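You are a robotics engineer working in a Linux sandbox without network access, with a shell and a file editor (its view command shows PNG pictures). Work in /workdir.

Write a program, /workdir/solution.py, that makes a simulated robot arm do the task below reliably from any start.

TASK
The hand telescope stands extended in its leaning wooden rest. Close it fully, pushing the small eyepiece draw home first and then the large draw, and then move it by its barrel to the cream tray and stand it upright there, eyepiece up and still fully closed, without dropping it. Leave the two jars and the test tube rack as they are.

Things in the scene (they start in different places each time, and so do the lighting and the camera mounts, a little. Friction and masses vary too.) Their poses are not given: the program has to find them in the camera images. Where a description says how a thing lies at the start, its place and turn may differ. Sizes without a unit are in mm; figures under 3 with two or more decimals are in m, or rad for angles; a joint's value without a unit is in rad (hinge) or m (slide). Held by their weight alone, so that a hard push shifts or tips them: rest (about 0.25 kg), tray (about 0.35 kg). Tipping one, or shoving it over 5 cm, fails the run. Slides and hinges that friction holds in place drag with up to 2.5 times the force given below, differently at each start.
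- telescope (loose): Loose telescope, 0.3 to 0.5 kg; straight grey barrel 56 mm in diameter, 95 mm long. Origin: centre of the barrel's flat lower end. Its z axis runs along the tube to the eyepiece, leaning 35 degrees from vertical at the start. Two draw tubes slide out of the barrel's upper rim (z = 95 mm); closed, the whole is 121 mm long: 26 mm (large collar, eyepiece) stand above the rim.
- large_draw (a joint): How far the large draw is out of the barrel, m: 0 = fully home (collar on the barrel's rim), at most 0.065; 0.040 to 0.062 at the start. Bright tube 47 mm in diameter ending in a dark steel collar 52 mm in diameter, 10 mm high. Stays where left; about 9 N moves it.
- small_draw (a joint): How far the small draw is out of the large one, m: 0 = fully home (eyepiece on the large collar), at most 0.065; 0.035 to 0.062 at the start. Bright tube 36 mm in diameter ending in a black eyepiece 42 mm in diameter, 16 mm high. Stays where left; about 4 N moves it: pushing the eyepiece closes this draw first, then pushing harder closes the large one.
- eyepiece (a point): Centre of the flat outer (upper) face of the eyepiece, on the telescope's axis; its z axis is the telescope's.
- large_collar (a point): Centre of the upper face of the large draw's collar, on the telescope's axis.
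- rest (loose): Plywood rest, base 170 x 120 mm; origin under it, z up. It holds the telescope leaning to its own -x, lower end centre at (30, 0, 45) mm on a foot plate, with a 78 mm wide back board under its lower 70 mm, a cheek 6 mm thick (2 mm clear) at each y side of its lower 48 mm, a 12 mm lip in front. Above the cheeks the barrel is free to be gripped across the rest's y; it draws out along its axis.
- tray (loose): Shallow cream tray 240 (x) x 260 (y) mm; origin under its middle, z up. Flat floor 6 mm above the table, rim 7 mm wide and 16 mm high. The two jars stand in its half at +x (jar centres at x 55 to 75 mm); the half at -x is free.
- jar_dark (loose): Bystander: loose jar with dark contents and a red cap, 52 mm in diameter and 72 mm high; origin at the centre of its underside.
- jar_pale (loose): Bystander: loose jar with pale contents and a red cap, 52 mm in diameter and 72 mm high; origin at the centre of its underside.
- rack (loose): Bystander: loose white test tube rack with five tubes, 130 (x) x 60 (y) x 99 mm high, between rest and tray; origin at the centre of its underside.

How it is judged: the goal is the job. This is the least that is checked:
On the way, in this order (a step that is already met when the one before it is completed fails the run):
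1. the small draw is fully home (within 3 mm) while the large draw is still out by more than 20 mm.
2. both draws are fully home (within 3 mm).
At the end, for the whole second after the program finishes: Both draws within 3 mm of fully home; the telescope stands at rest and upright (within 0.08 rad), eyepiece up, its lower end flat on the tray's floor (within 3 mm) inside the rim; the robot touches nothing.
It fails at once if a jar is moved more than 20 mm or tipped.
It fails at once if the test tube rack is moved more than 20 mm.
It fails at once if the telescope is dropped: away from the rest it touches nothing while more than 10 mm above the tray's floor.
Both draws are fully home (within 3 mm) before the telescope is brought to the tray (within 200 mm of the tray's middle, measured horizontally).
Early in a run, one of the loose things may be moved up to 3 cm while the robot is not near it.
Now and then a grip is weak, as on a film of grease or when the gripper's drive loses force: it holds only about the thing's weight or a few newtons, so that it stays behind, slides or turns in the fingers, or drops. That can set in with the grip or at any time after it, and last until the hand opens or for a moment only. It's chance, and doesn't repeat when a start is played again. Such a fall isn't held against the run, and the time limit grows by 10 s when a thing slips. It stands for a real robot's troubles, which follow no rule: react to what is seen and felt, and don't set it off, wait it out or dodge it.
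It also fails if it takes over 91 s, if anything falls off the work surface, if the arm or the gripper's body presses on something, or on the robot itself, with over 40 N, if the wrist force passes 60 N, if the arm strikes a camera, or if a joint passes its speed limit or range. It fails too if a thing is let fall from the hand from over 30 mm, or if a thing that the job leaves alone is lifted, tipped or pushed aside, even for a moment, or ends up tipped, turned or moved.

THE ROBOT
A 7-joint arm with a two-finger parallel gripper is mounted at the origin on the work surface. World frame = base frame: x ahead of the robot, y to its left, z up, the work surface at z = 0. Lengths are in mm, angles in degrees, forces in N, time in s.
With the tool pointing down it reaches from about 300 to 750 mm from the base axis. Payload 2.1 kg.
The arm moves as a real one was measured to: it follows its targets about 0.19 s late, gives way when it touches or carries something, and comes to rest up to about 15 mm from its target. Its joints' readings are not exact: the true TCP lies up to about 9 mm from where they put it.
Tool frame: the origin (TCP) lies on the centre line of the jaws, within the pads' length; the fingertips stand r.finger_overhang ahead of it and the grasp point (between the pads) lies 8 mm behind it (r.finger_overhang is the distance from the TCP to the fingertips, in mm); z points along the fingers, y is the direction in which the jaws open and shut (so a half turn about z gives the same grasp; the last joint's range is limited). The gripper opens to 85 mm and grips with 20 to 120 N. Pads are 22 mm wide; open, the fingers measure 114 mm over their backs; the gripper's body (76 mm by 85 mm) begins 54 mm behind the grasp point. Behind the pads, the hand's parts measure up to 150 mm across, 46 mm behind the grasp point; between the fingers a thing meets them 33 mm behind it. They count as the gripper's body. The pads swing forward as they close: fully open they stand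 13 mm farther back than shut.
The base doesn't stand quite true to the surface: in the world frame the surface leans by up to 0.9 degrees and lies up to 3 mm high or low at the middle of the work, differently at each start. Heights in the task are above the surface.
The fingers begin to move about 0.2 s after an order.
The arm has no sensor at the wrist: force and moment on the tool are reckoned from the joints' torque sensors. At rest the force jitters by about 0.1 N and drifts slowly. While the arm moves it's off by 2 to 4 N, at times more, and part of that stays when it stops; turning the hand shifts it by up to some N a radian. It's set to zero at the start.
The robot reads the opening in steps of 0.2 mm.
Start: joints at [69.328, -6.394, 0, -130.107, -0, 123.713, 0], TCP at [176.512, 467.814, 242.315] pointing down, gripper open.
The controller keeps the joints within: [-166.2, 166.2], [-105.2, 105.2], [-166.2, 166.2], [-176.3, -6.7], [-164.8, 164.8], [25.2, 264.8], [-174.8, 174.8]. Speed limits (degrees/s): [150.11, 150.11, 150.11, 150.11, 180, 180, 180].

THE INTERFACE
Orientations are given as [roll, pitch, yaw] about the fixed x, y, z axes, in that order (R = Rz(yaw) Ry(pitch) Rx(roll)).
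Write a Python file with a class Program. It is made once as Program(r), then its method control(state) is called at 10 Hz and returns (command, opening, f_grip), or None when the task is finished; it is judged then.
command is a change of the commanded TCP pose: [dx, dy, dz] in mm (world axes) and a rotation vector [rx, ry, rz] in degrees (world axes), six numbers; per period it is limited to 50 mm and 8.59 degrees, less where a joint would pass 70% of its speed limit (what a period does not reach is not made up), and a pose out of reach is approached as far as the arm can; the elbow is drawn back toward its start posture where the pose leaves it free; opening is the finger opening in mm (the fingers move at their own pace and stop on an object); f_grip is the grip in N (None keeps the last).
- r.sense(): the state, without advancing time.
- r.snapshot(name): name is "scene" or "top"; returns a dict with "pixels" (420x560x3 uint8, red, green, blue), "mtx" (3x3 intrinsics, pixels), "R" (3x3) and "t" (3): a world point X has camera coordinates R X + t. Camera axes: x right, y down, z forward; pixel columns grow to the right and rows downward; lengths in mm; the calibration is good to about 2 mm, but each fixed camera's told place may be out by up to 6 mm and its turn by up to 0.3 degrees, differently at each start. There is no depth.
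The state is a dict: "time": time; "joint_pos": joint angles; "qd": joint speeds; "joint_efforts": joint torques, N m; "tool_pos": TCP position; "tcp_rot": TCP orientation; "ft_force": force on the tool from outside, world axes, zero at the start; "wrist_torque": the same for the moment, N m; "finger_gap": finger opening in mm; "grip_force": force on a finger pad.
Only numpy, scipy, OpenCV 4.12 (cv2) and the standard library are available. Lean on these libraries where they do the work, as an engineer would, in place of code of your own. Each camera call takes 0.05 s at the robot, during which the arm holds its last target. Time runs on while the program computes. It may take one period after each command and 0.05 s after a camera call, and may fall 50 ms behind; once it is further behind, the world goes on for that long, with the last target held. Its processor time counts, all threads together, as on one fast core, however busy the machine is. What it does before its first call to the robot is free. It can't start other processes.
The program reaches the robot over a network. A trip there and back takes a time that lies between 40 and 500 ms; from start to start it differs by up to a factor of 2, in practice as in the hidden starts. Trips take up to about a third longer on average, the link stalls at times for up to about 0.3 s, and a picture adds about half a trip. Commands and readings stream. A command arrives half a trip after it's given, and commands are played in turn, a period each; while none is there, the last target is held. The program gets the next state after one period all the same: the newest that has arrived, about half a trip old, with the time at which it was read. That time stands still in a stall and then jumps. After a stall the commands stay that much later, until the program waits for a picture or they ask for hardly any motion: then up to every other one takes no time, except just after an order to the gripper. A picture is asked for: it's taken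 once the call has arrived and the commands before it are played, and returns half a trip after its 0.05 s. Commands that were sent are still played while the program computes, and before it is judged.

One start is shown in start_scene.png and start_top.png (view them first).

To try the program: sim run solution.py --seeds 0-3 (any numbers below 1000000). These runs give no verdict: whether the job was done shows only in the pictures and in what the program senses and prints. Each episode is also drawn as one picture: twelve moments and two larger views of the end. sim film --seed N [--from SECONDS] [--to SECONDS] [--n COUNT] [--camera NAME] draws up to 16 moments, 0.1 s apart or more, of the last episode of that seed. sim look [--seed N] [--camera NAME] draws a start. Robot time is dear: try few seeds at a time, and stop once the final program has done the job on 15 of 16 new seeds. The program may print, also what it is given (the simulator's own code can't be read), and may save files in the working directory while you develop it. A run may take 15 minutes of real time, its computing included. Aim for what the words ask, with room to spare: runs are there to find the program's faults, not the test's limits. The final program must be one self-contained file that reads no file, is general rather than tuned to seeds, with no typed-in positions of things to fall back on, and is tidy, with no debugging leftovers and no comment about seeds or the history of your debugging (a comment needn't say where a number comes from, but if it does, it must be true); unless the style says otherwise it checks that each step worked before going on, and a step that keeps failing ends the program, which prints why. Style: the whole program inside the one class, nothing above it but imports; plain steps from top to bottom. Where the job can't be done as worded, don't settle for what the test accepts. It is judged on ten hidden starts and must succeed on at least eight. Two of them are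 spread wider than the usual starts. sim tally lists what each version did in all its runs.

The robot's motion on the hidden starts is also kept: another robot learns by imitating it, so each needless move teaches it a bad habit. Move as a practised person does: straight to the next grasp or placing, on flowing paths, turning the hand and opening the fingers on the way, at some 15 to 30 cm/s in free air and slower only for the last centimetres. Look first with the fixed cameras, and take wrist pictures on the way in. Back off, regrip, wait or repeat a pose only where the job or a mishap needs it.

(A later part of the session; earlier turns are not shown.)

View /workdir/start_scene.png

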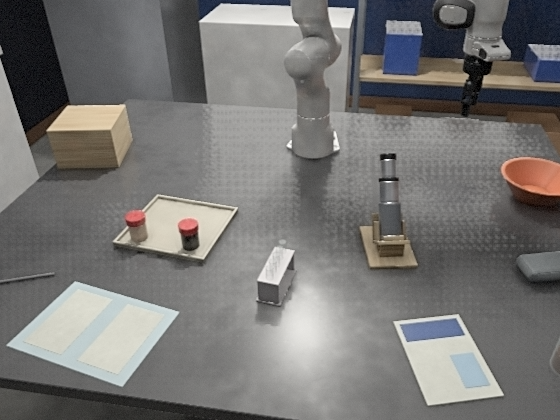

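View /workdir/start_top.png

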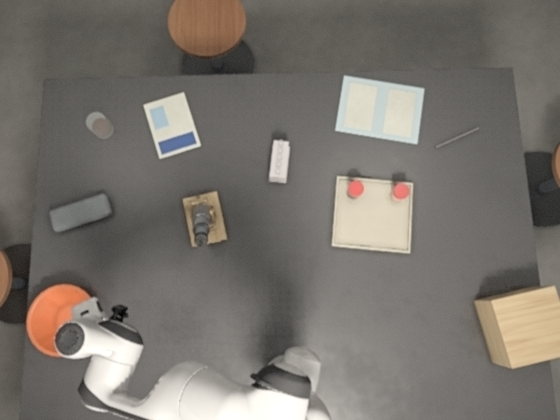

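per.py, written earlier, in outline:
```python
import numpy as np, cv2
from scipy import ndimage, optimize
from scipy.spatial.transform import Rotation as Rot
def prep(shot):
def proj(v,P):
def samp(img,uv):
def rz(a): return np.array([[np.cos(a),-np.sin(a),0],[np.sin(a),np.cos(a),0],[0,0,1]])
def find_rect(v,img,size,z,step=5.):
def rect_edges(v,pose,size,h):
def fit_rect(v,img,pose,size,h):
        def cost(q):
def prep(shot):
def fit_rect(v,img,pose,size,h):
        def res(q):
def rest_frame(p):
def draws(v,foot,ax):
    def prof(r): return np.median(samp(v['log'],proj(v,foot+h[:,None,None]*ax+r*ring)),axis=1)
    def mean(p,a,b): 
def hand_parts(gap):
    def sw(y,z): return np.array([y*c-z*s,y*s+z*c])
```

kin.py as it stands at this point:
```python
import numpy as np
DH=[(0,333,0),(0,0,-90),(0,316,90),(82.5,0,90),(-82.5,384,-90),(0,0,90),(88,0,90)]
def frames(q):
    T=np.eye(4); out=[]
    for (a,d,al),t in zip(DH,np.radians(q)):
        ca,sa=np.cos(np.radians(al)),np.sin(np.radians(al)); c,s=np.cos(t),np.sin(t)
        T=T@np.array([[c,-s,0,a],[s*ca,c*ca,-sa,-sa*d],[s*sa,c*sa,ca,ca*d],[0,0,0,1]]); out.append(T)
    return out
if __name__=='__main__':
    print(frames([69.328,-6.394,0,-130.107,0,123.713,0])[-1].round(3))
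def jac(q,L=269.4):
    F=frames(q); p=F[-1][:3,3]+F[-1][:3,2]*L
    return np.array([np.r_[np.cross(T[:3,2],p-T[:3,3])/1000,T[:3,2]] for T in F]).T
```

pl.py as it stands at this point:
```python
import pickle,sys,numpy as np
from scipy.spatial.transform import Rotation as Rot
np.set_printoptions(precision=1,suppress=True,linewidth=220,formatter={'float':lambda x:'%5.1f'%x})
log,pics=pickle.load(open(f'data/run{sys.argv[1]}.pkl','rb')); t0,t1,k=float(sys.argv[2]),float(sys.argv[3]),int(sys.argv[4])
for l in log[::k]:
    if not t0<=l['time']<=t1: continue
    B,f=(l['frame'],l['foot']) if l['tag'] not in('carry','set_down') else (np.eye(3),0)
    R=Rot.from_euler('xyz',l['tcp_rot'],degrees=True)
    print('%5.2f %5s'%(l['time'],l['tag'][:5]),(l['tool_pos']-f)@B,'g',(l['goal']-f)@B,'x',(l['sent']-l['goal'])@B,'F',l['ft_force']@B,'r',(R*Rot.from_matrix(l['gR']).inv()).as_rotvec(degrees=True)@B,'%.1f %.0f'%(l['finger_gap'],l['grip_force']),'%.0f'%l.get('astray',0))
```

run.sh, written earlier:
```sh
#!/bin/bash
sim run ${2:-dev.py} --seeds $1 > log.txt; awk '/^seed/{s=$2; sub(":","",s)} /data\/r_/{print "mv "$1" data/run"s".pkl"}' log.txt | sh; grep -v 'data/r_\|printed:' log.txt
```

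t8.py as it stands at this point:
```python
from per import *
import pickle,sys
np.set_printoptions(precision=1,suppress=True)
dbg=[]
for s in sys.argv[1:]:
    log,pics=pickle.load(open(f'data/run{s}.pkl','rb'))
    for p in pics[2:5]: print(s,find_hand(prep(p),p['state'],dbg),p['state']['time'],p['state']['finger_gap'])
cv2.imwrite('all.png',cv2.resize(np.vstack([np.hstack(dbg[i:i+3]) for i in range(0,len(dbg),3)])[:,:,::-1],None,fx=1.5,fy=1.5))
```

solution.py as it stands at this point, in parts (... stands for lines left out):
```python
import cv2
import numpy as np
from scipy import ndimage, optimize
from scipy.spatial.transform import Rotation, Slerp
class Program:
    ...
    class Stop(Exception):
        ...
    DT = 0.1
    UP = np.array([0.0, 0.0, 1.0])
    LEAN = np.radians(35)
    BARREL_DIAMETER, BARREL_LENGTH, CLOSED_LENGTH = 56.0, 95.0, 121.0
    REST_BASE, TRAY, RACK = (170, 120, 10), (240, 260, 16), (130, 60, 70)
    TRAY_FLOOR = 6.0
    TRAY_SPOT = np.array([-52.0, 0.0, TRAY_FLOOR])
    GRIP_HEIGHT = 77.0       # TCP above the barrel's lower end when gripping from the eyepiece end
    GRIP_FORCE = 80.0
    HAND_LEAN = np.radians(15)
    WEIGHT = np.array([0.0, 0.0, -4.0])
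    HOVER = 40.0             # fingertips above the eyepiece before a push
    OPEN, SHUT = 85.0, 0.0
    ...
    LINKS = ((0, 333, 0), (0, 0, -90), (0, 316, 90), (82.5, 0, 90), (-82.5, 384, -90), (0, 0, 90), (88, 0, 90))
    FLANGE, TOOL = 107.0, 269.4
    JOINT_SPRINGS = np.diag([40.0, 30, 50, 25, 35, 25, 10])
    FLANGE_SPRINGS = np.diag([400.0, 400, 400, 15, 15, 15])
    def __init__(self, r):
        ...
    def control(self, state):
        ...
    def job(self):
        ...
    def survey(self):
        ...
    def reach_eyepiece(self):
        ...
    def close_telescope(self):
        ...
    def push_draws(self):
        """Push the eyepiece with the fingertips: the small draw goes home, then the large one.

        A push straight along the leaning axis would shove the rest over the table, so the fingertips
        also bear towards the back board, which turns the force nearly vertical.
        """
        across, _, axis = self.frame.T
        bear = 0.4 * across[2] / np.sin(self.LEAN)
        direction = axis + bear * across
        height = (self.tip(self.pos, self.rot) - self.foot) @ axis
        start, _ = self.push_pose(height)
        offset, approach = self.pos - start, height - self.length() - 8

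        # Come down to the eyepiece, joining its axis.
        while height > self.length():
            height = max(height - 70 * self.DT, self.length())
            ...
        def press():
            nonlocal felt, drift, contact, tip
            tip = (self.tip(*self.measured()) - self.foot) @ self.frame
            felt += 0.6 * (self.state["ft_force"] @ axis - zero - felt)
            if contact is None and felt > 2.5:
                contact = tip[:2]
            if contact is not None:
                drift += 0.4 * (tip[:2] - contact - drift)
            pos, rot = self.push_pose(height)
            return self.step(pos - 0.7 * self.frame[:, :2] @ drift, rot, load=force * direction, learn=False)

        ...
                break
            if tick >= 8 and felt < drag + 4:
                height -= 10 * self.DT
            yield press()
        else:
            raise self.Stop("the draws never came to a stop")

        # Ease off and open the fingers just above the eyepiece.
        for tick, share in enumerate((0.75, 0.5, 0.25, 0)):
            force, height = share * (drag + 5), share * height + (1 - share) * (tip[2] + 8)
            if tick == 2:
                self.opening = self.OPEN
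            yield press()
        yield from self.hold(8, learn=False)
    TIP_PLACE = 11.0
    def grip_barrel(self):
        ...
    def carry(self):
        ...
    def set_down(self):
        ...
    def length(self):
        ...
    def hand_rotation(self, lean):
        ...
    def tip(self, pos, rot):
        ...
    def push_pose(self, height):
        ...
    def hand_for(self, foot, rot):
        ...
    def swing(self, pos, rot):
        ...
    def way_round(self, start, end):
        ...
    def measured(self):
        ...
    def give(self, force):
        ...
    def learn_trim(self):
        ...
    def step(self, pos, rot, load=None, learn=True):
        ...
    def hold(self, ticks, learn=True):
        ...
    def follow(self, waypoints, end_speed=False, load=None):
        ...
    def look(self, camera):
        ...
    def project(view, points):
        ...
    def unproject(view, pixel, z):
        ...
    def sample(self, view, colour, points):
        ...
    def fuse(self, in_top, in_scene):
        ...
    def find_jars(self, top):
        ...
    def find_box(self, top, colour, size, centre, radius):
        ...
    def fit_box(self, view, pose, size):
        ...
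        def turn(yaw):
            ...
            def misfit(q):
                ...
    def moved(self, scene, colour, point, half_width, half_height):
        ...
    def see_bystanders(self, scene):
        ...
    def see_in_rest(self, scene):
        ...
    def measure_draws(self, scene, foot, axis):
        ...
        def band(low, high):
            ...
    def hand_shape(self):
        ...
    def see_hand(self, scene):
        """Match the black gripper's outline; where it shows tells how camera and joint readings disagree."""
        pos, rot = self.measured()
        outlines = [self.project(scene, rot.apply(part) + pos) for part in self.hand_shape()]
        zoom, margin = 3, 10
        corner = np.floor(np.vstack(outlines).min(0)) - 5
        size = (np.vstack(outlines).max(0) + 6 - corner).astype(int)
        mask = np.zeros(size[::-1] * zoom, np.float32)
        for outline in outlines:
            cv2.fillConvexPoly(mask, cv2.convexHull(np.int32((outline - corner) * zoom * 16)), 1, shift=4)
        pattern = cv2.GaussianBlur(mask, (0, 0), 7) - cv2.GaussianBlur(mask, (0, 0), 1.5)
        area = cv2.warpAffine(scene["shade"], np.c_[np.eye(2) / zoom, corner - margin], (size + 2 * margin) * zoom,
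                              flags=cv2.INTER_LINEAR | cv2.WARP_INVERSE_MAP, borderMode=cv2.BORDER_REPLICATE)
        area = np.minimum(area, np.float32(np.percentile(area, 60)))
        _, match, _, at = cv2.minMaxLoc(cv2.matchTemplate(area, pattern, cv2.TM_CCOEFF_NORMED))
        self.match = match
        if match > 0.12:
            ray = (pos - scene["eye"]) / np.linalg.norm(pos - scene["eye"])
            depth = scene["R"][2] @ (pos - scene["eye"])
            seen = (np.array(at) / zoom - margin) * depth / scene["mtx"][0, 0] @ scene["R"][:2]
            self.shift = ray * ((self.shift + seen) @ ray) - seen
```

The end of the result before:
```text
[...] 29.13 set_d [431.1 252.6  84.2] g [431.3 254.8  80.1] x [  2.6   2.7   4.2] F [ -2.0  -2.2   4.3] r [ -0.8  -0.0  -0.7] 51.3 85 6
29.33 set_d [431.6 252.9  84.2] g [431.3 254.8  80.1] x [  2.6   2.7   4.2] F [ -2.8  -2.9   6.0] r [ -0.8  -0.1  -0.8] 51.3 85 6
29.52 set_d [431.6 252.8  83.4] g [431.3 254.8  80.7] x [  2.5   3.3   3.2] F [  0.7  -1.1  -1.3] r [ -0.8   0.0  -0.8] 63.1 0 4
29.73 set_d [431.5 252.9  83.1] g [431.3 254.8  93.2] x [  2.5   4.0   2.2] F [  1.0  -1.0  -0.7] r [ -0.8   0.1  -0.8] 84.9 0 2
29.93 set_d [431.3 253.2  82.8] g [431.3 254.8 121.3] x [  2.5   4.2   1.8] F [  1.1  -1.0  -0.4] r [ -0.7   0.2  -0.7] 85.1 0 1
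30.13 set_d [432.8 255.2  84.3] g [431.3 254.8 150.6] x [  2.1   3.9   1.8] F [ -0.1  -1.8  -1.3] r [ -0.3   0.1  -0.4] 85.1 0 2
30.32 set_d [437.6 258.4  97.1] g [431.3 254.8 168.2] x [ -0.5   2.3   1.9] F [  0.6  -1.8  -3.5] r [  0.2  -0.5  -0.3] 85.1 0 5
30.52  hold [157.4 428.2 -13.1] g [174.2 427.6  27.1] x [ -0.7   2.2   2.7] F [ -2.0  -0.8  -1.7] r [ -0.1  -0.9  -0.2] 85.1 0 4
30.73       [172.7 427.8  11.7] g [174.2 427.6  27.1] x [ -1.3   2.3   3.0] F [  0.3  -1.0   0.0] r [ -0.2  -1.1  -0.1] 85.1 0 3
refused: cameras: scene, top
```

```bash
cd /workdir; sim film --seed 3 --from 24.5 --to 24.6 --n 1 --camera scene; sim film --seed 3 --from 28.9 --to 29 --n 1 --camera scene;  sim film --seed 3 --from 28.9 --to 29 --n 1 --camera top; sim film --seed 3 --from 26.3 --to 26.4 --n 1 --camera scene; python3 -c "
import cv2,glob
for f in sorted(glob.glob('pics/part_*')): print(f,cv2.imread(f).shape)"
```

```text
picture: /workdir/pics/part_1_3.png
picture: /workdir/pics/part_2_3.png
picture: /workdir/pics/part_3_3.png
picture: /workdir/pics/part_4_3.png
pics/part_0_3.png (900, 1200, 3)
pics/part_1_3.png (450, 1200, 3)
pics/part_2_3.png (450, 1200, 3)
pics/part_3_3.png (450, 1200, 3)
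pics/part_4_3.png (450, 1200, 3)
```

```bash
cd /workdir; python3 -c "
import cv2,numpy as np
r=lambda i,x,y: cv2.resize(cv2.imread(f'pics/part_{i}_3.png')[y-65:y+65,x-65:x+65],None,fx=5,fy=5,interpolation=cv2.INTER_CUBIC)
cv2.imwrite('all.png',np.vstack([np.hstack([r(1,228,195),r(2,400,200)]),np.hstack([r(3,230,250),r(4,290,170)])]))"
```

View /workdir/all.png

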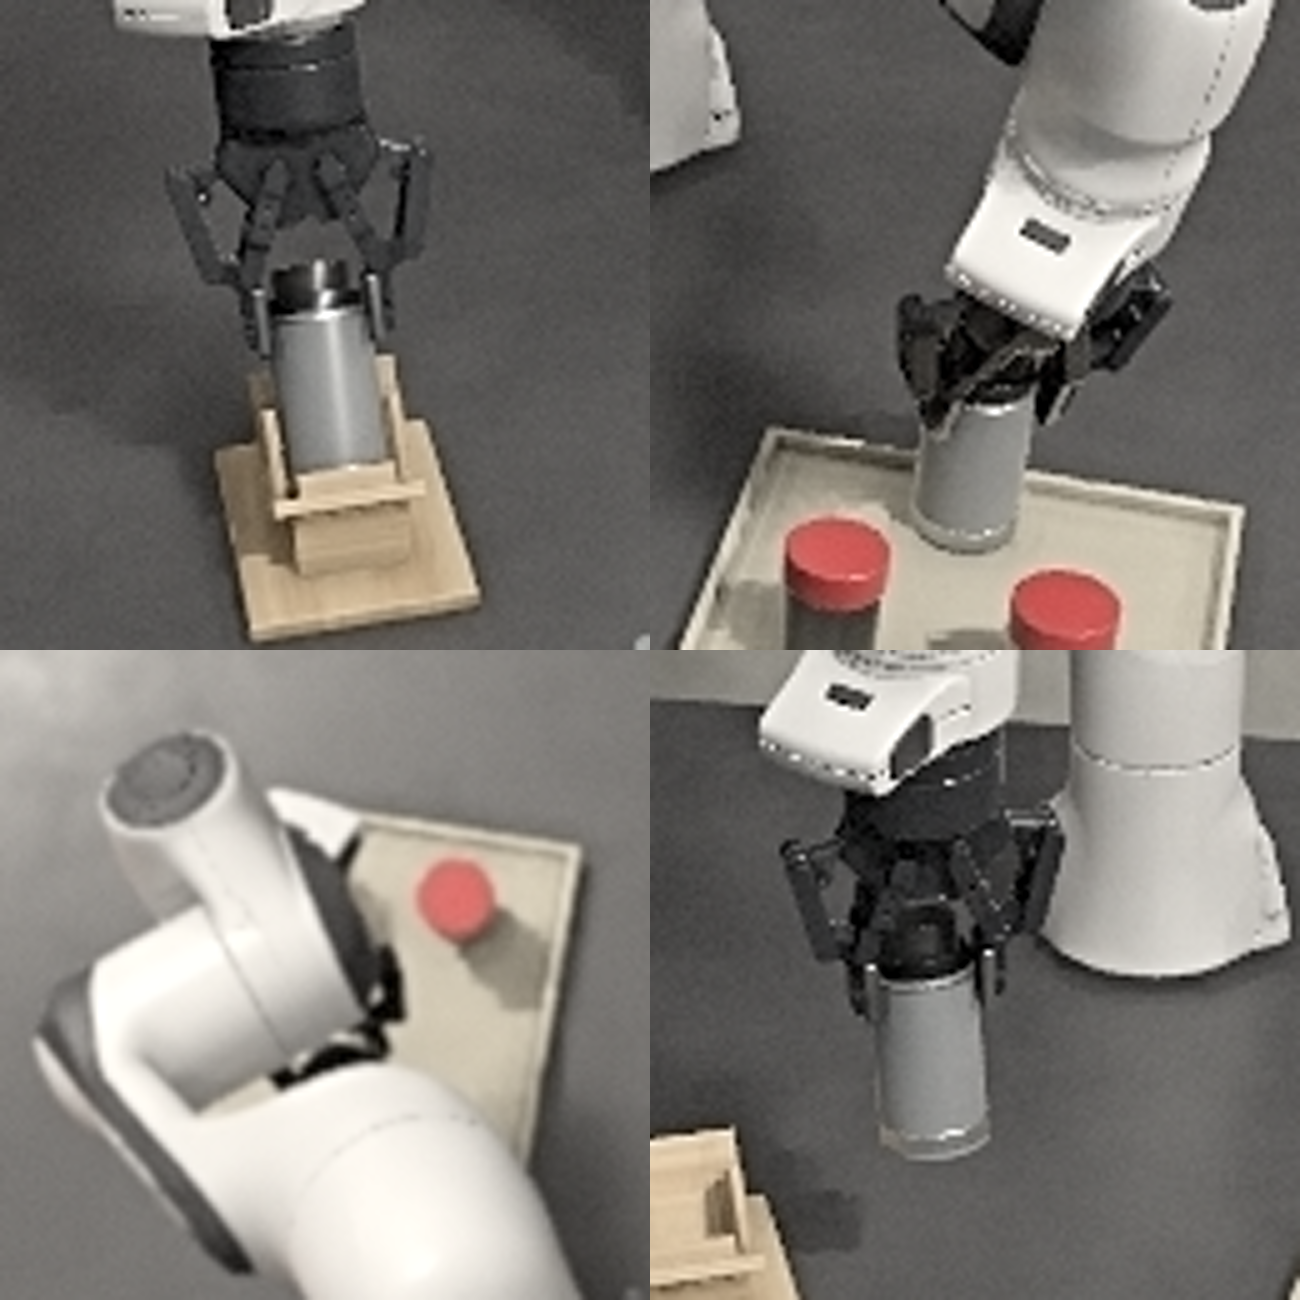

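```bash
cd /workdir; cat > t9.py <<'E'
from per import *
import pickle,glob
ims=[]
D=[]
for i in range(8):
    d=pickle.load(open(f'data/s{i}.pkl','rb')); D.append((d['top'],d['state']))
for fn in glob.glob('data/e_*'):
    log,pics=pickle.load(open(fn,'rb'))
    for d in pics[1:3]: D.append((d['top'],d['state']))
for v,st in D:
    R=Rot.from_euler('xyz',st['tcp_rot'],degrees=True).as_matrix(); p=st['tool_pos']
    P=p+np.outer([-320,-350,-380],R[:,2]); a=np.arange(24)*np.pi/12
    P=np.vstack([P,P[1]+30*(np.outer(np.cos(a),R[:,0])+np.outer(np.sin(a),R[:,1]))])
    c=proj(v,P[1]).astype(int)-45; px=cv2.copyMakeBorder(v['pixels'],100,100,100,100,0)
    im=cv2.resize(px[c[1]+100:c[1]+190,c[0]+100:c[0]+190],None,fx=4,fy=4,interpolation=cv2.INTER_CUBIC)
    for u in (proj(v,P)-c+.5)*4-.5: cv2.circle(im,tuple(np.round(u).astype(int)),1,(255,0,0),-1)
    ims.append(im)
cv2.imwrite('all.png',np.vstack([np.hstack(ims[i*4:i*4+4]) for i in range(3)])[:,:,::-1])
E
python3 t9.py
```

View /workdir/all.png

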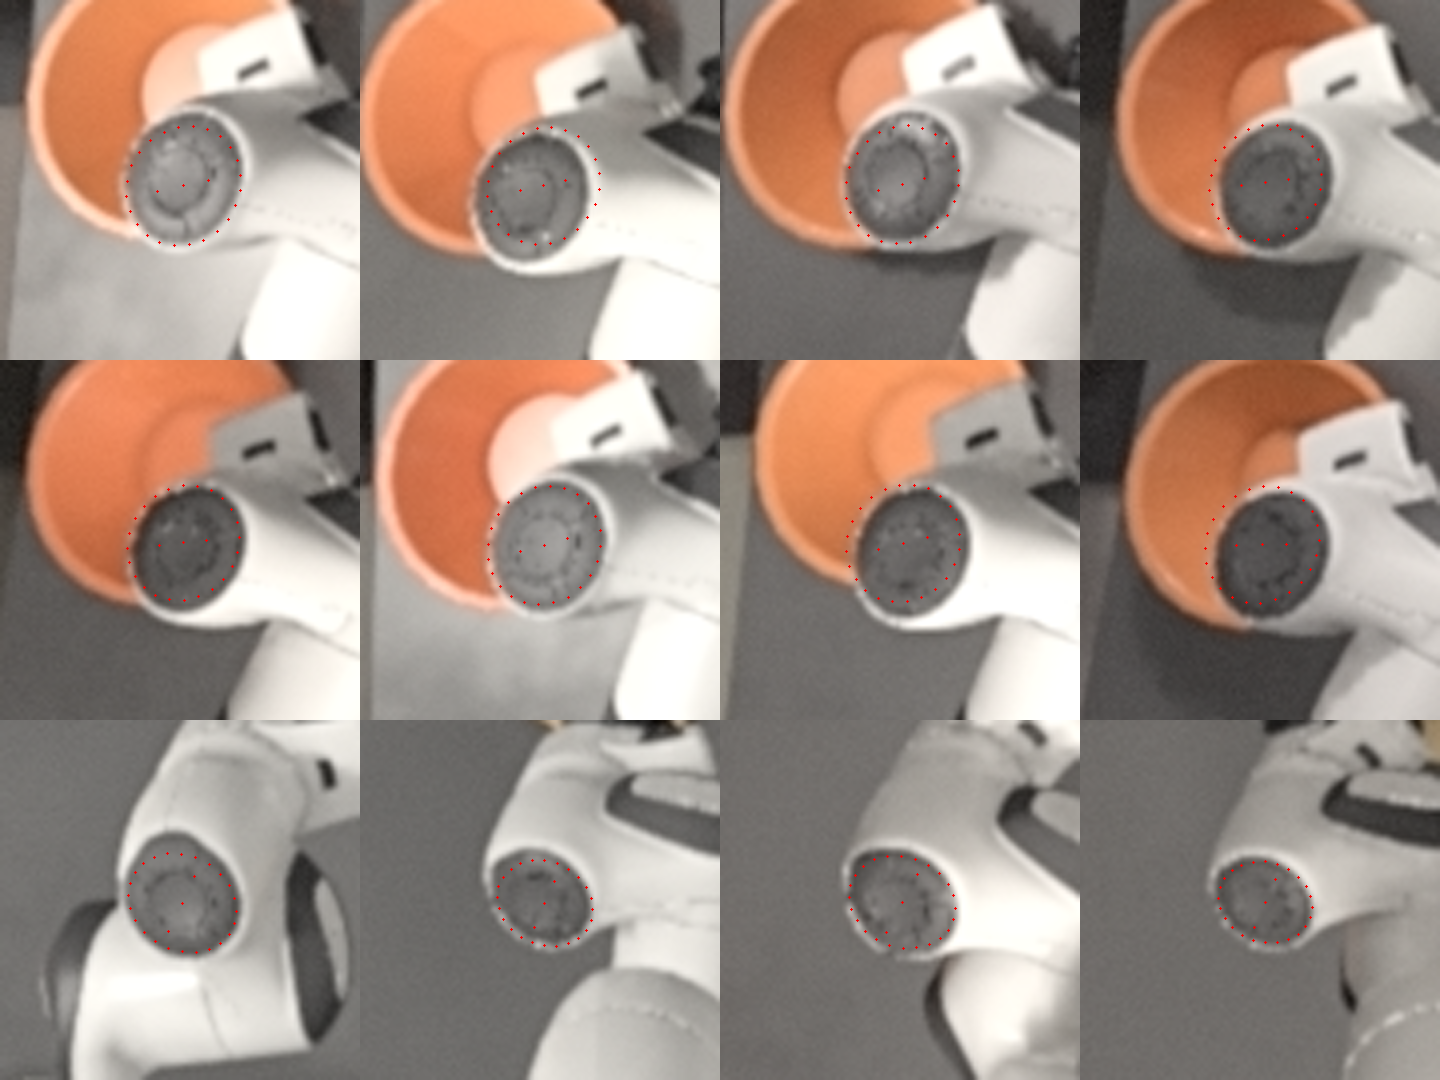

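```bash
cd /workdir; python3 - <<'E'
s=open('solution.py').read()
def sub(a,b,c=1):
    global s
    assert a in s,a
    s=s.replace(a,b)
def cut(a,b,new):
    global s
    i=s.index(a); j=s.index(b,i) if b else len(s); s=s[:i]+new+s[j:]
cut('        area = cv2.warpAffine(scene["shade"]',None,'''        now, before = (cv2.warpAffine(view["shade"], np.c_[np.eye(2) / zoom, corner - margin], (size + 2 * margin) * zoom,
                                      flags=cv2.INTER_LINEAR | cv2.WARP_INVERSE_MAP, borderMode=cv2.BORDER_REPLICATE)
                       for view in (scene, self.first_views[1]))
        # Only where the background is lighter than the gripper does a pixel tell which of them it shows.
        black = np.median(now[margin * zoom:-margin * zoom, margin * zoom:-margin * zoom][mask > 0])
        telling = np.clip(before - black, 0.02, 0.5)
        covered = np.clip((before - now) / np.maximum(before - black, 0.2), 0, 1)
        outline = cv2.GaussianBlur(mask, (0, 0), 2)
        near = np.float32(cv2.GaussianBlur(abs(pattern), (0, 0), 2) > 0.03)

        def total(picture, pattern):
            return cv2.matchTemplate(np.float32(picture), np.float32(pattern * near), cv2.TM_CCORR)

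        weight = total(telling, 1)
        mean_seen, mean_model = total(telling * covered, 1) / weight, total(telling, outline) / weight
        spread = ((total(telling * covered ** 2, 1) / weight - mean_seen ** 2)
                  * (total(telling, outline ** 2) / weight - mean_model ** 2))
        score = (total(telling * covered, outline) / weight - mean_seen * mean_model) / np.sqrt(spread + 1e-6)
        _, match, _, at = cv2.minMaxLoc(score)
        self.match = match
        if match > 0.4:
            ray = (pos - scene["eye"]) / np.linalg.norm(pos - scene["eye"])
            depth = scene["R"][2] @ (pos - scene["eye"])
            seen = (np.array(at) / zoom - margin) * depth / scene["mtx"][0, 0] @ scene["R"][:2]
            self.shift = ray * ((self.shift + seen) @ ray) - seen
''')
open('solution.py','w').write(s)
E
cat > t10.py <<'E'
import pickle,numpy as np,sys
from solution import Program
np.set_printoptions(precision=1,suppress=True,linewidth=200)
def load(i):
    log,pics=pickle.load(open(f'data/run{i}.pkl','rb'))
    class R:
        finger_overhang=11.; k=-1
        def sense(s): return pics[max(s.k,0)]['state']
        def snapshot(s,n): s.k+=1; return pics[s.k]
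    p=Program(R()); return p,log,pics
if __name__=='__main__':
  for i in sys.argv[1:]:
    p,_,_=load(i); p.survey(); o=[i,p.shift]
    for k in range(2):
        v=p.look('scene'); p.see_hand(v); o+=['%.2f'%p.match,p.shift]
    print(*o)
E
python3 t10.py 0 1 2 3 4 5 6
```

```text
0 [19.2  0.5  3.7] 0.78 [21.5 -6.7 -1.5] 0.73 [20.1 -6.1  0.4]
1 [-4.8  5.1 -0.8] 0.79 [-3.  -4.9  5.9] 0.84 [-3.1 -5.7  6.8]
2 [ 5.4 -1.9  0.8] 0.80 [ 4.8 -5.1  1.9] 0.75 [ 3.3 -6.2  4.5]
3 [-4.  -3.3 -0.7] 0.74 [-4.7 -3.3  0.6] 0.71 [-6.3 -3.5  3.5]
4 [ 8.6 -0.8  1.6] 0.84 [10.3 -2.2 -2. ] 0.85 [ 9.9 -2.9 -1.3]
5 [-1.8  2.8 -0.3] 0.80 [ 1.2  1.  -5.2] 0.77 [-0.9  0.5 -1.5]
6 [-0.2 -0.8 -0.1] 0.90 [ 2.1 -0.3 -4.1] 0.72 [-3.3 -0.5  3.3]
```

```bash
cd /workdir; python3 - <<'E'
s=open('solution.py').read()
def sub(a,b,c=1):
    global s
    assert a in s,a
    s=s.replace(a,b)
def cut(a,b,new):
    global s
    i=s.index(a); j=s.index(b,i) if b else len(s); s=s[:i]+new+s[j:]
sub('''        bear = 0.4 * across[2] / np.sin(self.LEAN)
        direction = axis + bear * across
''','')
sub('''            return self.step(pos - 0.7 * self.frame[:, :2] @ drift, rot, load=force * direction, learn=False)''',
'''            bear = max(0.55 * force - 1.2, 0) * across[2] / np.sin(self.LEAN)
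            return self.step(pos - 0.8 * self.frame[:, :2] @ drift, rot, force * axis + bear * across, learn=False)''')
cut("            ticks = 0\n","        # Ease off",'''            begin = height
            for tick in range(40):
                end = home - 0.7 * max(drift[0], 0)
                height = max(height - (35 if tick < 5 else 55) * self.DT, end)
                if felt > force or tip[2] < begin - 10:
                    force += 0.3 * (felt - force)
                yield press()
                if height == end:
                    break

        # Lean on it until it pushes back harder than the draw drags and moves no further.
        drag, tips = max(force, felt), []
        for tick in range(40):
            force = min(force + 1.5, drag + 5)
            tips.append(tip[2])
            if tick >= 4 and felt > drag + 3 and tips[-3] - tips[-1] < 1.0:
                break
            if tick < 4 or (tick >= 8 and felt < drag + 3):
                height -= 12 * self.DT
            yield press()
        else:
            raise self.Stop("the draws never came to a stop")

''')
open('solution.py','w').write(s)
E
cat > dev2.py <<'E'
exec(open('/workdir/dev.py').read())
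P2=Program
class Program(P2):
    def grip_barrel(s):
        s.look('top')
        yield from super().grip_barrel()
    def set_down(s):
        yield from s.follow([(s.pos+[0,0,70],s.rot,150)])
        eye=s.first_views[1]['eye']-s.pos; a=np.arctan2(eye[1],eye[0])+np.pi/2*np.sign(s.yaw)
        yield from s.follow([(s.pos,Rotation.from_euler('z',a-s.yaw)*s.rot,150)])
        yield from s.hold(8); s.look('scene')
E
./run.sh 1-4 dev2.py | grep -v hold;  cat > t11.py <<'E'
from per import *
import pickle,sys
ims=[]
for s in sys.argv[1:]:
    log,pics=pickle.load(open(f'data/run{s}.pkl','rb')); v=pics[-1]; st=v['state']
    c=proj(v,st['tool_pos']).astype(int)-[35,40]
    ims.append(cv2.resize(v['pixels'][c[1]:c[1]+85,c[0]:c[0]+70],None,fx=6,fy=6,interpolation=cv2.INTER_CUBIC))
cv2.imwrite('all.png',(255*(np.hstack(ims)[:,:,::-1]/255)**.7).astype(np.uint8))
E
python3 t11.py 1 2 3 4
```

View /workdir/all.png

```text
seed 1: ran (24.55 s, 0.22 s of it while the program computed)
  peaks (forces smoothed over 0.04 s; joint_speed as a share of its limit): {'wrist_N': 19.77, 'joint_speed': 0.26}
      0.8 rest [ 549.9 -296.6   45. ] yaw 38.0 L 48.5 S 60.5 c 1.29
    0.0 reach_eyepiece gap 85.5
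      6.3 hand 0.79 [-4.8  5.1 -0.8] -> [-2.7 -5.7  6. ]
      6.3 rest [ 550.1 -296.6   45. ] yaw 37.6 L 48.5 S 60.5 c 1.29
    5.7 push_draws gap 0.0
      12.4 hand 0.84 [-2.7 -5.7  6. ] -> [-3.1 -5.7  6.8]
      12.4 rest [ 550.1 -296.9   45. ] yaw 37.6 L -1.0 S 0.0 c 0.85
    11.9 grip_barrel gap 67.7
    16.1 carry gap 51.8
    19.6 set_down gap 51.8
    22.6  gap 51.8
seed 2: ran (21.79 s, 0.32 s of it while the program computed)
  peaks (forces smoothed over 0.04 s; joint_speed as a share of its limit): {'wrist_N': 20.46, 'joint_speed': 0.34}
      0.7 rest [501.4 109.6  45. ] yaw -42.9 L 61.0 S 56.0 c 1.45
    0.0 reach_eyepiece gap 85.5
      4.3 hand 0.80 [ 5.4 -1.9  0.8] -> [ 4.8 -5.1  1.9]
      4.3 rest [499.3 109.5  45. ] yaw -42.5 L 59.5 S 56.5 c 1.72
    3.8 push_draws gap 0.0
      10.7 hand 0.76 [ 4.8 -5.1  1.9] -> [ 3.3 -6.1  4.5]
      10.7 rest [501.5 109.7  45. ] yaw -42.7 L 1.5 S 0.0 c 1.37
    10.2 grip_barrel gap 74.5
    14.4 carry gap 53.4
    17.2 set_down gap 53.4
    19.8  gap 53.4
seed 3: ran (22.31 s, 0.25 s of it while the program computed)
  peaks (forces smoothed over 0.04 s; joint_speed as a share of its limit): {'wrist_N': 20.82, 'joint_speed': 0.34}
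      0.6 rest [ 495. -183.   45.] yaw 24.1 L 45.5 S 41.5 c 1.38
    0.0 reach_eyepiece gap 85.5
      5.1 hand 0.75 [-4.  -3.3 -0.7] -> [-4.7 -3.3  0.6]
      5.1 rest [ 495.4 -183.    45. ] yaw 24.1 L 45.5 S 42.0 c 1.39
    4.7 push_draws gap 0.0
      10.7 hand 0.73 [-4.7 -3.3  0.6] -> [-6.3 -3.5  3.5]
      10.7 rest [ 495.7 -182.7   45. ] yaw 24.3 L 0.5 S 56.0 c 0.83
    10.4 grip_barrel gap 84.0
    14.1 carry gap 51.5
    17.4 set_down gap 51.5
    20.6  gap 51.5
seed 4: ran (23.27 s, 0.2 s of it while the program computed)
  peaks (forces smoothed over 0.04 s; joint_speed as a share of its limit): {'wrist_N': 21.14, 'joint_speed': 0.35}
      0.8 rest [638.6 269.3  45. ] yaw -1.2 L 55.5 S 38.5 c 1.77
    0.0 reach_eyepiece gap 85.5
      3.7 hand 0.83 [ 8.6 -0.8  1.6] -> [10.  -2.2 -1.3]
      3.7 rest [639.7 269.3  45. ] yaw -1.3 L 56.5 S 38.0 c 1.79
    3.3 push_draws gap 0.0
      10.5 hand 0.83 [10.  -2.2 -1.3] -> [ 9.5 -3.  -0.6]
      10.5 rest [646.3 269.6  45. ] yaw -2.0 L 0.0 S 0.0 c 1.22
    10.0 grip_barrel gap 62.9
    14.1 carry gap 53.8
    18.1 set_down gap 53.4
    21.3  gap 53.4
seed 1 drawn, picture: /workdir/pics/film_40_1.png
seed 2 drawn, picture: /workdir/pics/film_40_2.png
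seed 3 drawn, picture: /workdir/pics/film_40_3.png
seed 4 drawn, picture: /workdir/pics/film_40_4.png
4 run
```

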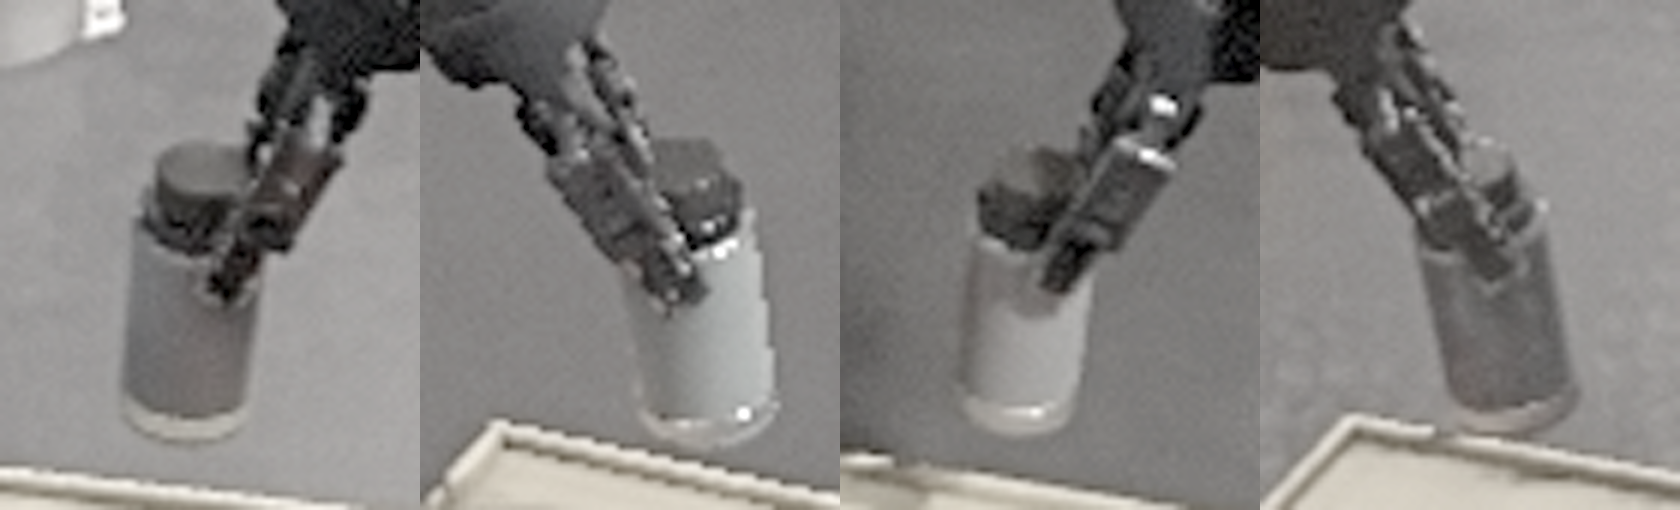

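```bash
cd /workdir; cat > t12.py <<'E'
from per import *
from kin import frames
import pickle,glob
np.set_printoptions(precision=1,suppress=True,linewidth=200)
D=[]
for i in range(24):
    d=pickle.load(open(f'data/s{i}.pkl','rb')); D.append((d['top'],d['state']))
for fn in glob.glob('data/e_*'):
    log,pics=pickle.load(open(fn,'rb'))
    for d in pics[1:3]: D.append((d['top'],d['state']))
for i in (1,2,3,4):
    p=pickle.load(open(f'data/run{i}.pkl','rb'))[1][4]; D.append((p,p['state']))
ims=[]
def capframe(st):
    F=frames(st['joint_pos']); z=F[6][:3,2]; x=F[5][:3,0]; return F[6][:3,3],np.c_[x,np.cross(z,x),z]
for v,st in D:
    v=prep(v); o,B=capframe(st)
    g=np.mgrid[-50:50:.5,-50:50:.5]; P=o+np.dstack([g[0],g[1],g[0]*0-80])@B.T
    im=samp(v['grey'],proj(v,P)); ims.append(cv2.cvtColor(np.uint8(np.clip(im,0,255)),cv2.COLOR_GRAY2BGR)); cv2.circle(ims[-1],(100,100),60,(0,0,255),1)
cv2.imwrite('all.png',np.vstack([np.hstack(ims[i*8:i*8+8]) for i in range(4)]))
E
python3 t12.py
```

View /workdir/all.png

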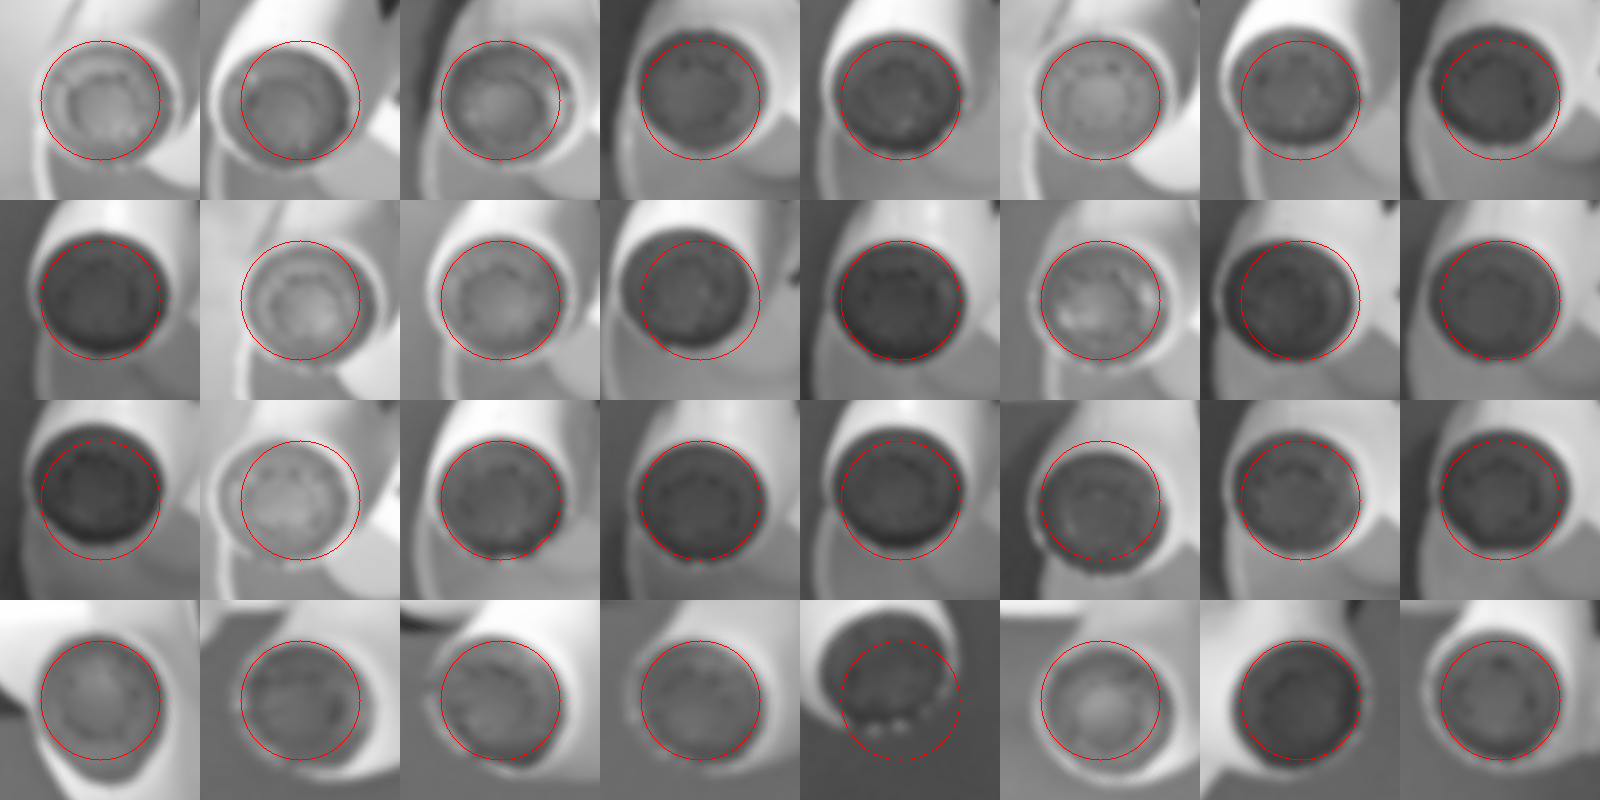

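```bash
cd /workdir; python3 - <<'E'
from t10 import *
import cv2
for i in range(7):
    p,log,pics=load(i); p.survey(); v=p.look('scene')
    print(i,p.moved(v,'cream',p.first_tray[:3],60,40),[p.moved(v,'red',np.r_[j,70],14,14) for j in p.first_jars],p.moved(v,'white',np.r_[p.first_rack[:2],45],18,26))
ims=[]
for i in (17,21,22,23):
    d=pickle.load(open(f'data/s{i}.pkl','rb'))
    class R:
        finger_overhang=11.
        def sense(s): return d['state']
        def snapshot(s,n): return d[n]
    p=Program(R()); p.survey(); im=d['top']['pixels'].copy()
    for o in list(p.obstacles): cv2.circle(im,tuple(p.project(d['top'],np.r_[o,70]).astype(int)),2,(0,255,0),-1)
    for o in p.way_round(p.foot[:2]+32*p.frame[:2,2],p.spot[:2]): cv2.circle(im,tuple(p.project(d['top'],np.r_[o,10]).astype(int)),1,(0,0,255),-1)
    ims.append(im[60:300,120:460])
cv2.imwrite('all.png',cv2.resize(np.vstack([np.hstack(ims[:2]),np.hstack(ims[2:])])[:,:,::-1],None,fx=2,fy=2))
E
python3 pl.py 4 13.5 19 2
```

View /workdir/all.png

```text
0 [-0.  0. -0.] [array([-0., -0.,  0.]), array([-0., -0.,  0.])] [-0. -0.  0.]
1 [-0.  0. -0.] [array([0., 0., 0.]), array([0., 0., 0.])] [0. 0. 0.]
2 [0. 0. 0.] [array([ 0., -0., -0.]), array([ 0., -0., -0.])] [ 0. -0.  0.]
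3 [-0. -0. -0.] [array([-0., -0.,  0.]), array([-0.,  0.,  0.])] [-0.  0.  0.]
4 [-0.  0.  0.] [array([0., 0., 0.]), array([-0.,  0.,  0.])] [-0.  0.  0.]
5 [ 0.  0. -0.] [array([0., 0., 0.]), array([ 0., -0.,  0.])] [0. 0. 0.]
6 [-0.  0.  0.] [array([-0.,  0.,  0.]), array([-0.,  0.,  0.])] [0. 0. 0.]
13.53 grip_ [  1.3   0.4  84.6] g [ -0.0  -0.0  77.0] x [  4.2   4.8  -1.0] F [ -0.1   3.3   0.2] r [ -0.1  -0.1   0.1] 85.1 0 2
13.75 grip_ [ -0.1  -0.2  83.3] g [ -0.0  -0.0  77.0] x [  4.5   4.7  -1.4] F [  0.5   3.6  -0.5] r [ -0.1   0.0   0.2] 85.1 0 1
13.94 grip_ [ -1.3  -0.6  81.1] g [ -0.0  -0.0  77.0] x [  4.7   4.8  -1.4] F [  0.9   3.5  -0.7] r [ -0.1   0.1   0.2] 71.6 0 1
14.14 carry [609.7 268.1 109.9] g [611.5 268.1 107.7] x [  8.0   6.0  10.2] F [ -1.6   3.1   0.1] r [ -0.0   0.0   0.0] 53.8 85 0
14.35 carry [609.7 268.2 109.6] g [607.2 268.3 113.9] x [  7.9   5.9  10.2] F [ -0.6   2.9   0.9] r [ -0.0   0.1   0.0] 53.8 85 0
14.55 carry [609.7 268.2 109.7] g [598.6 268.6 128.6] x [  8.4   6.0   9.5] F [ -0.7   2.9   0.8] r [ -0.0   0.1   0.0] 53.8 85 2
14.74 carry [609.9 268.3 109.9] g [598.3 268.6 152.4] x [  8.5   5.9   9.5] F [  0.1   2.8  -3.0] r [ -0.1  -3.7   0.0] 53.8 85 0
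14.94 carry [610.4 268.6 111.1] g [604.4 267.5 182.3] x [  8.2   5.8   9.4] F [  1.2   1.9  -4.4] r [ -0.3 -10.2   0.0] 54.9 37 1
15.15 carry [611.6 271.2 122.3] g [594.8 252.3 200.6] x [  5.7   4.8   7.8] F [  0.9   2.6  -6.2] r [ -0.0 -15.7   0.0] 53.4 87 8
15.33 carry [604.9 271.1 140.2] g [565.7 218.6 203.5] x [  3.3   4.0   6.8] F [  0.0   2.6  -6.0] r [ -0.3 -14.7  -0.1] 53.4 87 4
15.51 carry [606.9 268.5 170.7] g [536.8 180.8 202.5] x [  2.6   4.2   7.1] F [  1.5   3.6  -5.3] r [ -0.4 -12.5  -0.2] 53.4 87 2
15.73 carry [603.5 252.3 196.0] g [511.4 140.8 197.7] x [  1.9   5.8   7.7] F [  2.2   4.1  -3.7] r [ -0.3 -10.2  -0.1] 53.4 87 5
15.93 carry [585.8 224.9 195.4] g [490.3  98.5 192.0] x [  0.1   7.3   9.0] F [  2.1   3.3  -4.1] r [ -0.4 -10.3   0.1] 53.4 87 10
16.14 carry [553.3 184.7 193.2] g [474.4  54.0 186.1] x [ -0.7   7.8   9.5] F [  0.1   2.9  -2.9] r [ -0.6  -9.6   0.2] 53.4 87 10
16.33 carry [525.5 145.5 191.5] g [464.9   7.8 180.2] x [ -1.3   8.0   9.7] F [  1.1   2.8  -3.5] r [ -0.7  -9.0   0.3] 53.4 87 7
16.53 carry [501.3 103.1 187.3] g [462.0 -39.3 174.2] x [ -1.9   8.2   9.8] F [  2.0   3.9  -4.1] r [ -0.7  -8.6   0.3] 53.4 87 7
16.72 carry [483.9  63.6 182.5] g [464.8 -86.4 168.0] x [ -2.4   8.3  10.0] F [  1.2   3.8  -4.1] r [ -0.3  -7.1   0.1] 53.4 87 6
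16.95 carry [469.0  12.4 177.3] g [473.3 -132.8 161.9] x [ -2.8   8.1  10.1] F [  0.9   3.6  -3.3] r [  0.7  -4.2  -0.4] 53.4 87 3
17.12 carry [461.1 -25.6 175.2] g [488.0 -177.6 155.7] x [ -2.8   8.0  10.0] F [  0.5   3.8  -3.5] r [  1.1  -2.7  -0.5] 53.4 87 2
17.32 carry [459.5 -73.3 169.5] g [508.0 -220.4 149.6] x [ -2.5   7.9  10.0] F [  1.8   4.1  -3.0] r [  1.2  -1.8  -0.5] 53.4 87 4
17.54 carry [467.3 -122.2 163.1] g [532.1 -260.5 143.3] x [ -2.2   7.9  10.1] F [  0.9   3.6  -3.3] r [  1.1  -1.8  -0.4] 53.4 87 3
17.75 carry [481.8 -167.6 157.5] g [550.2 -287.0 133.3] x [ -2.1   7.8  10.2] F [  1.3   3.4  -3.5] r [  1.0  -1.9  -0.4] 53.4 87 2
17.93 carry [498.7 -204.4 152.8] g [553.2 -291.4 117.1] x [ -2.2   7.7  10.4] F [  0.7   3.7  -4.1] r [  0.8  -1.8  -0.3] 53.4 87 1
18.15 set_d [523.7 -250.2 146.2] g [553.2 -291.4 111.0] x [ -3.2   8.2   3.1] F [  0.9   2.8  -3.5] r [  0.2  -1.4  -0.1] 53.4 87 2
18.32 set_d [539.4 -275.7 136.2] g [553.2 -291.4 123.5] x [ -2.8   8.4   3.7] F [  2.6   2.0  -2.9] r [ -0.3  -1.0   0.0] 53.4 87 4
18.55 set_d [546.7 -281.9 115.4] g [553.2 -291.4 151.5] x [ -0.8   5.6   5.7] F [  0.8   1.8  -3.1] r [  0.0  -0.2   0.1] 53.4 87 11
18.74 set_d [547.0 -278.4 104.1] g [553.2 -291.4 174.7] x [  1.2   0.6   6.9] F [  0.7   3.4  -4.1] r [  0.6   0.4   0.4] 53.4 87 9
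18.95 set_d [551.0 -279.7 112.6] g [553.2 -291.4 180.3] x [  0.7  -1.8   7.3] F [  1.7   3.0  -5.3] r [  0.6   0.4   0.5] 53.4 87 3
```

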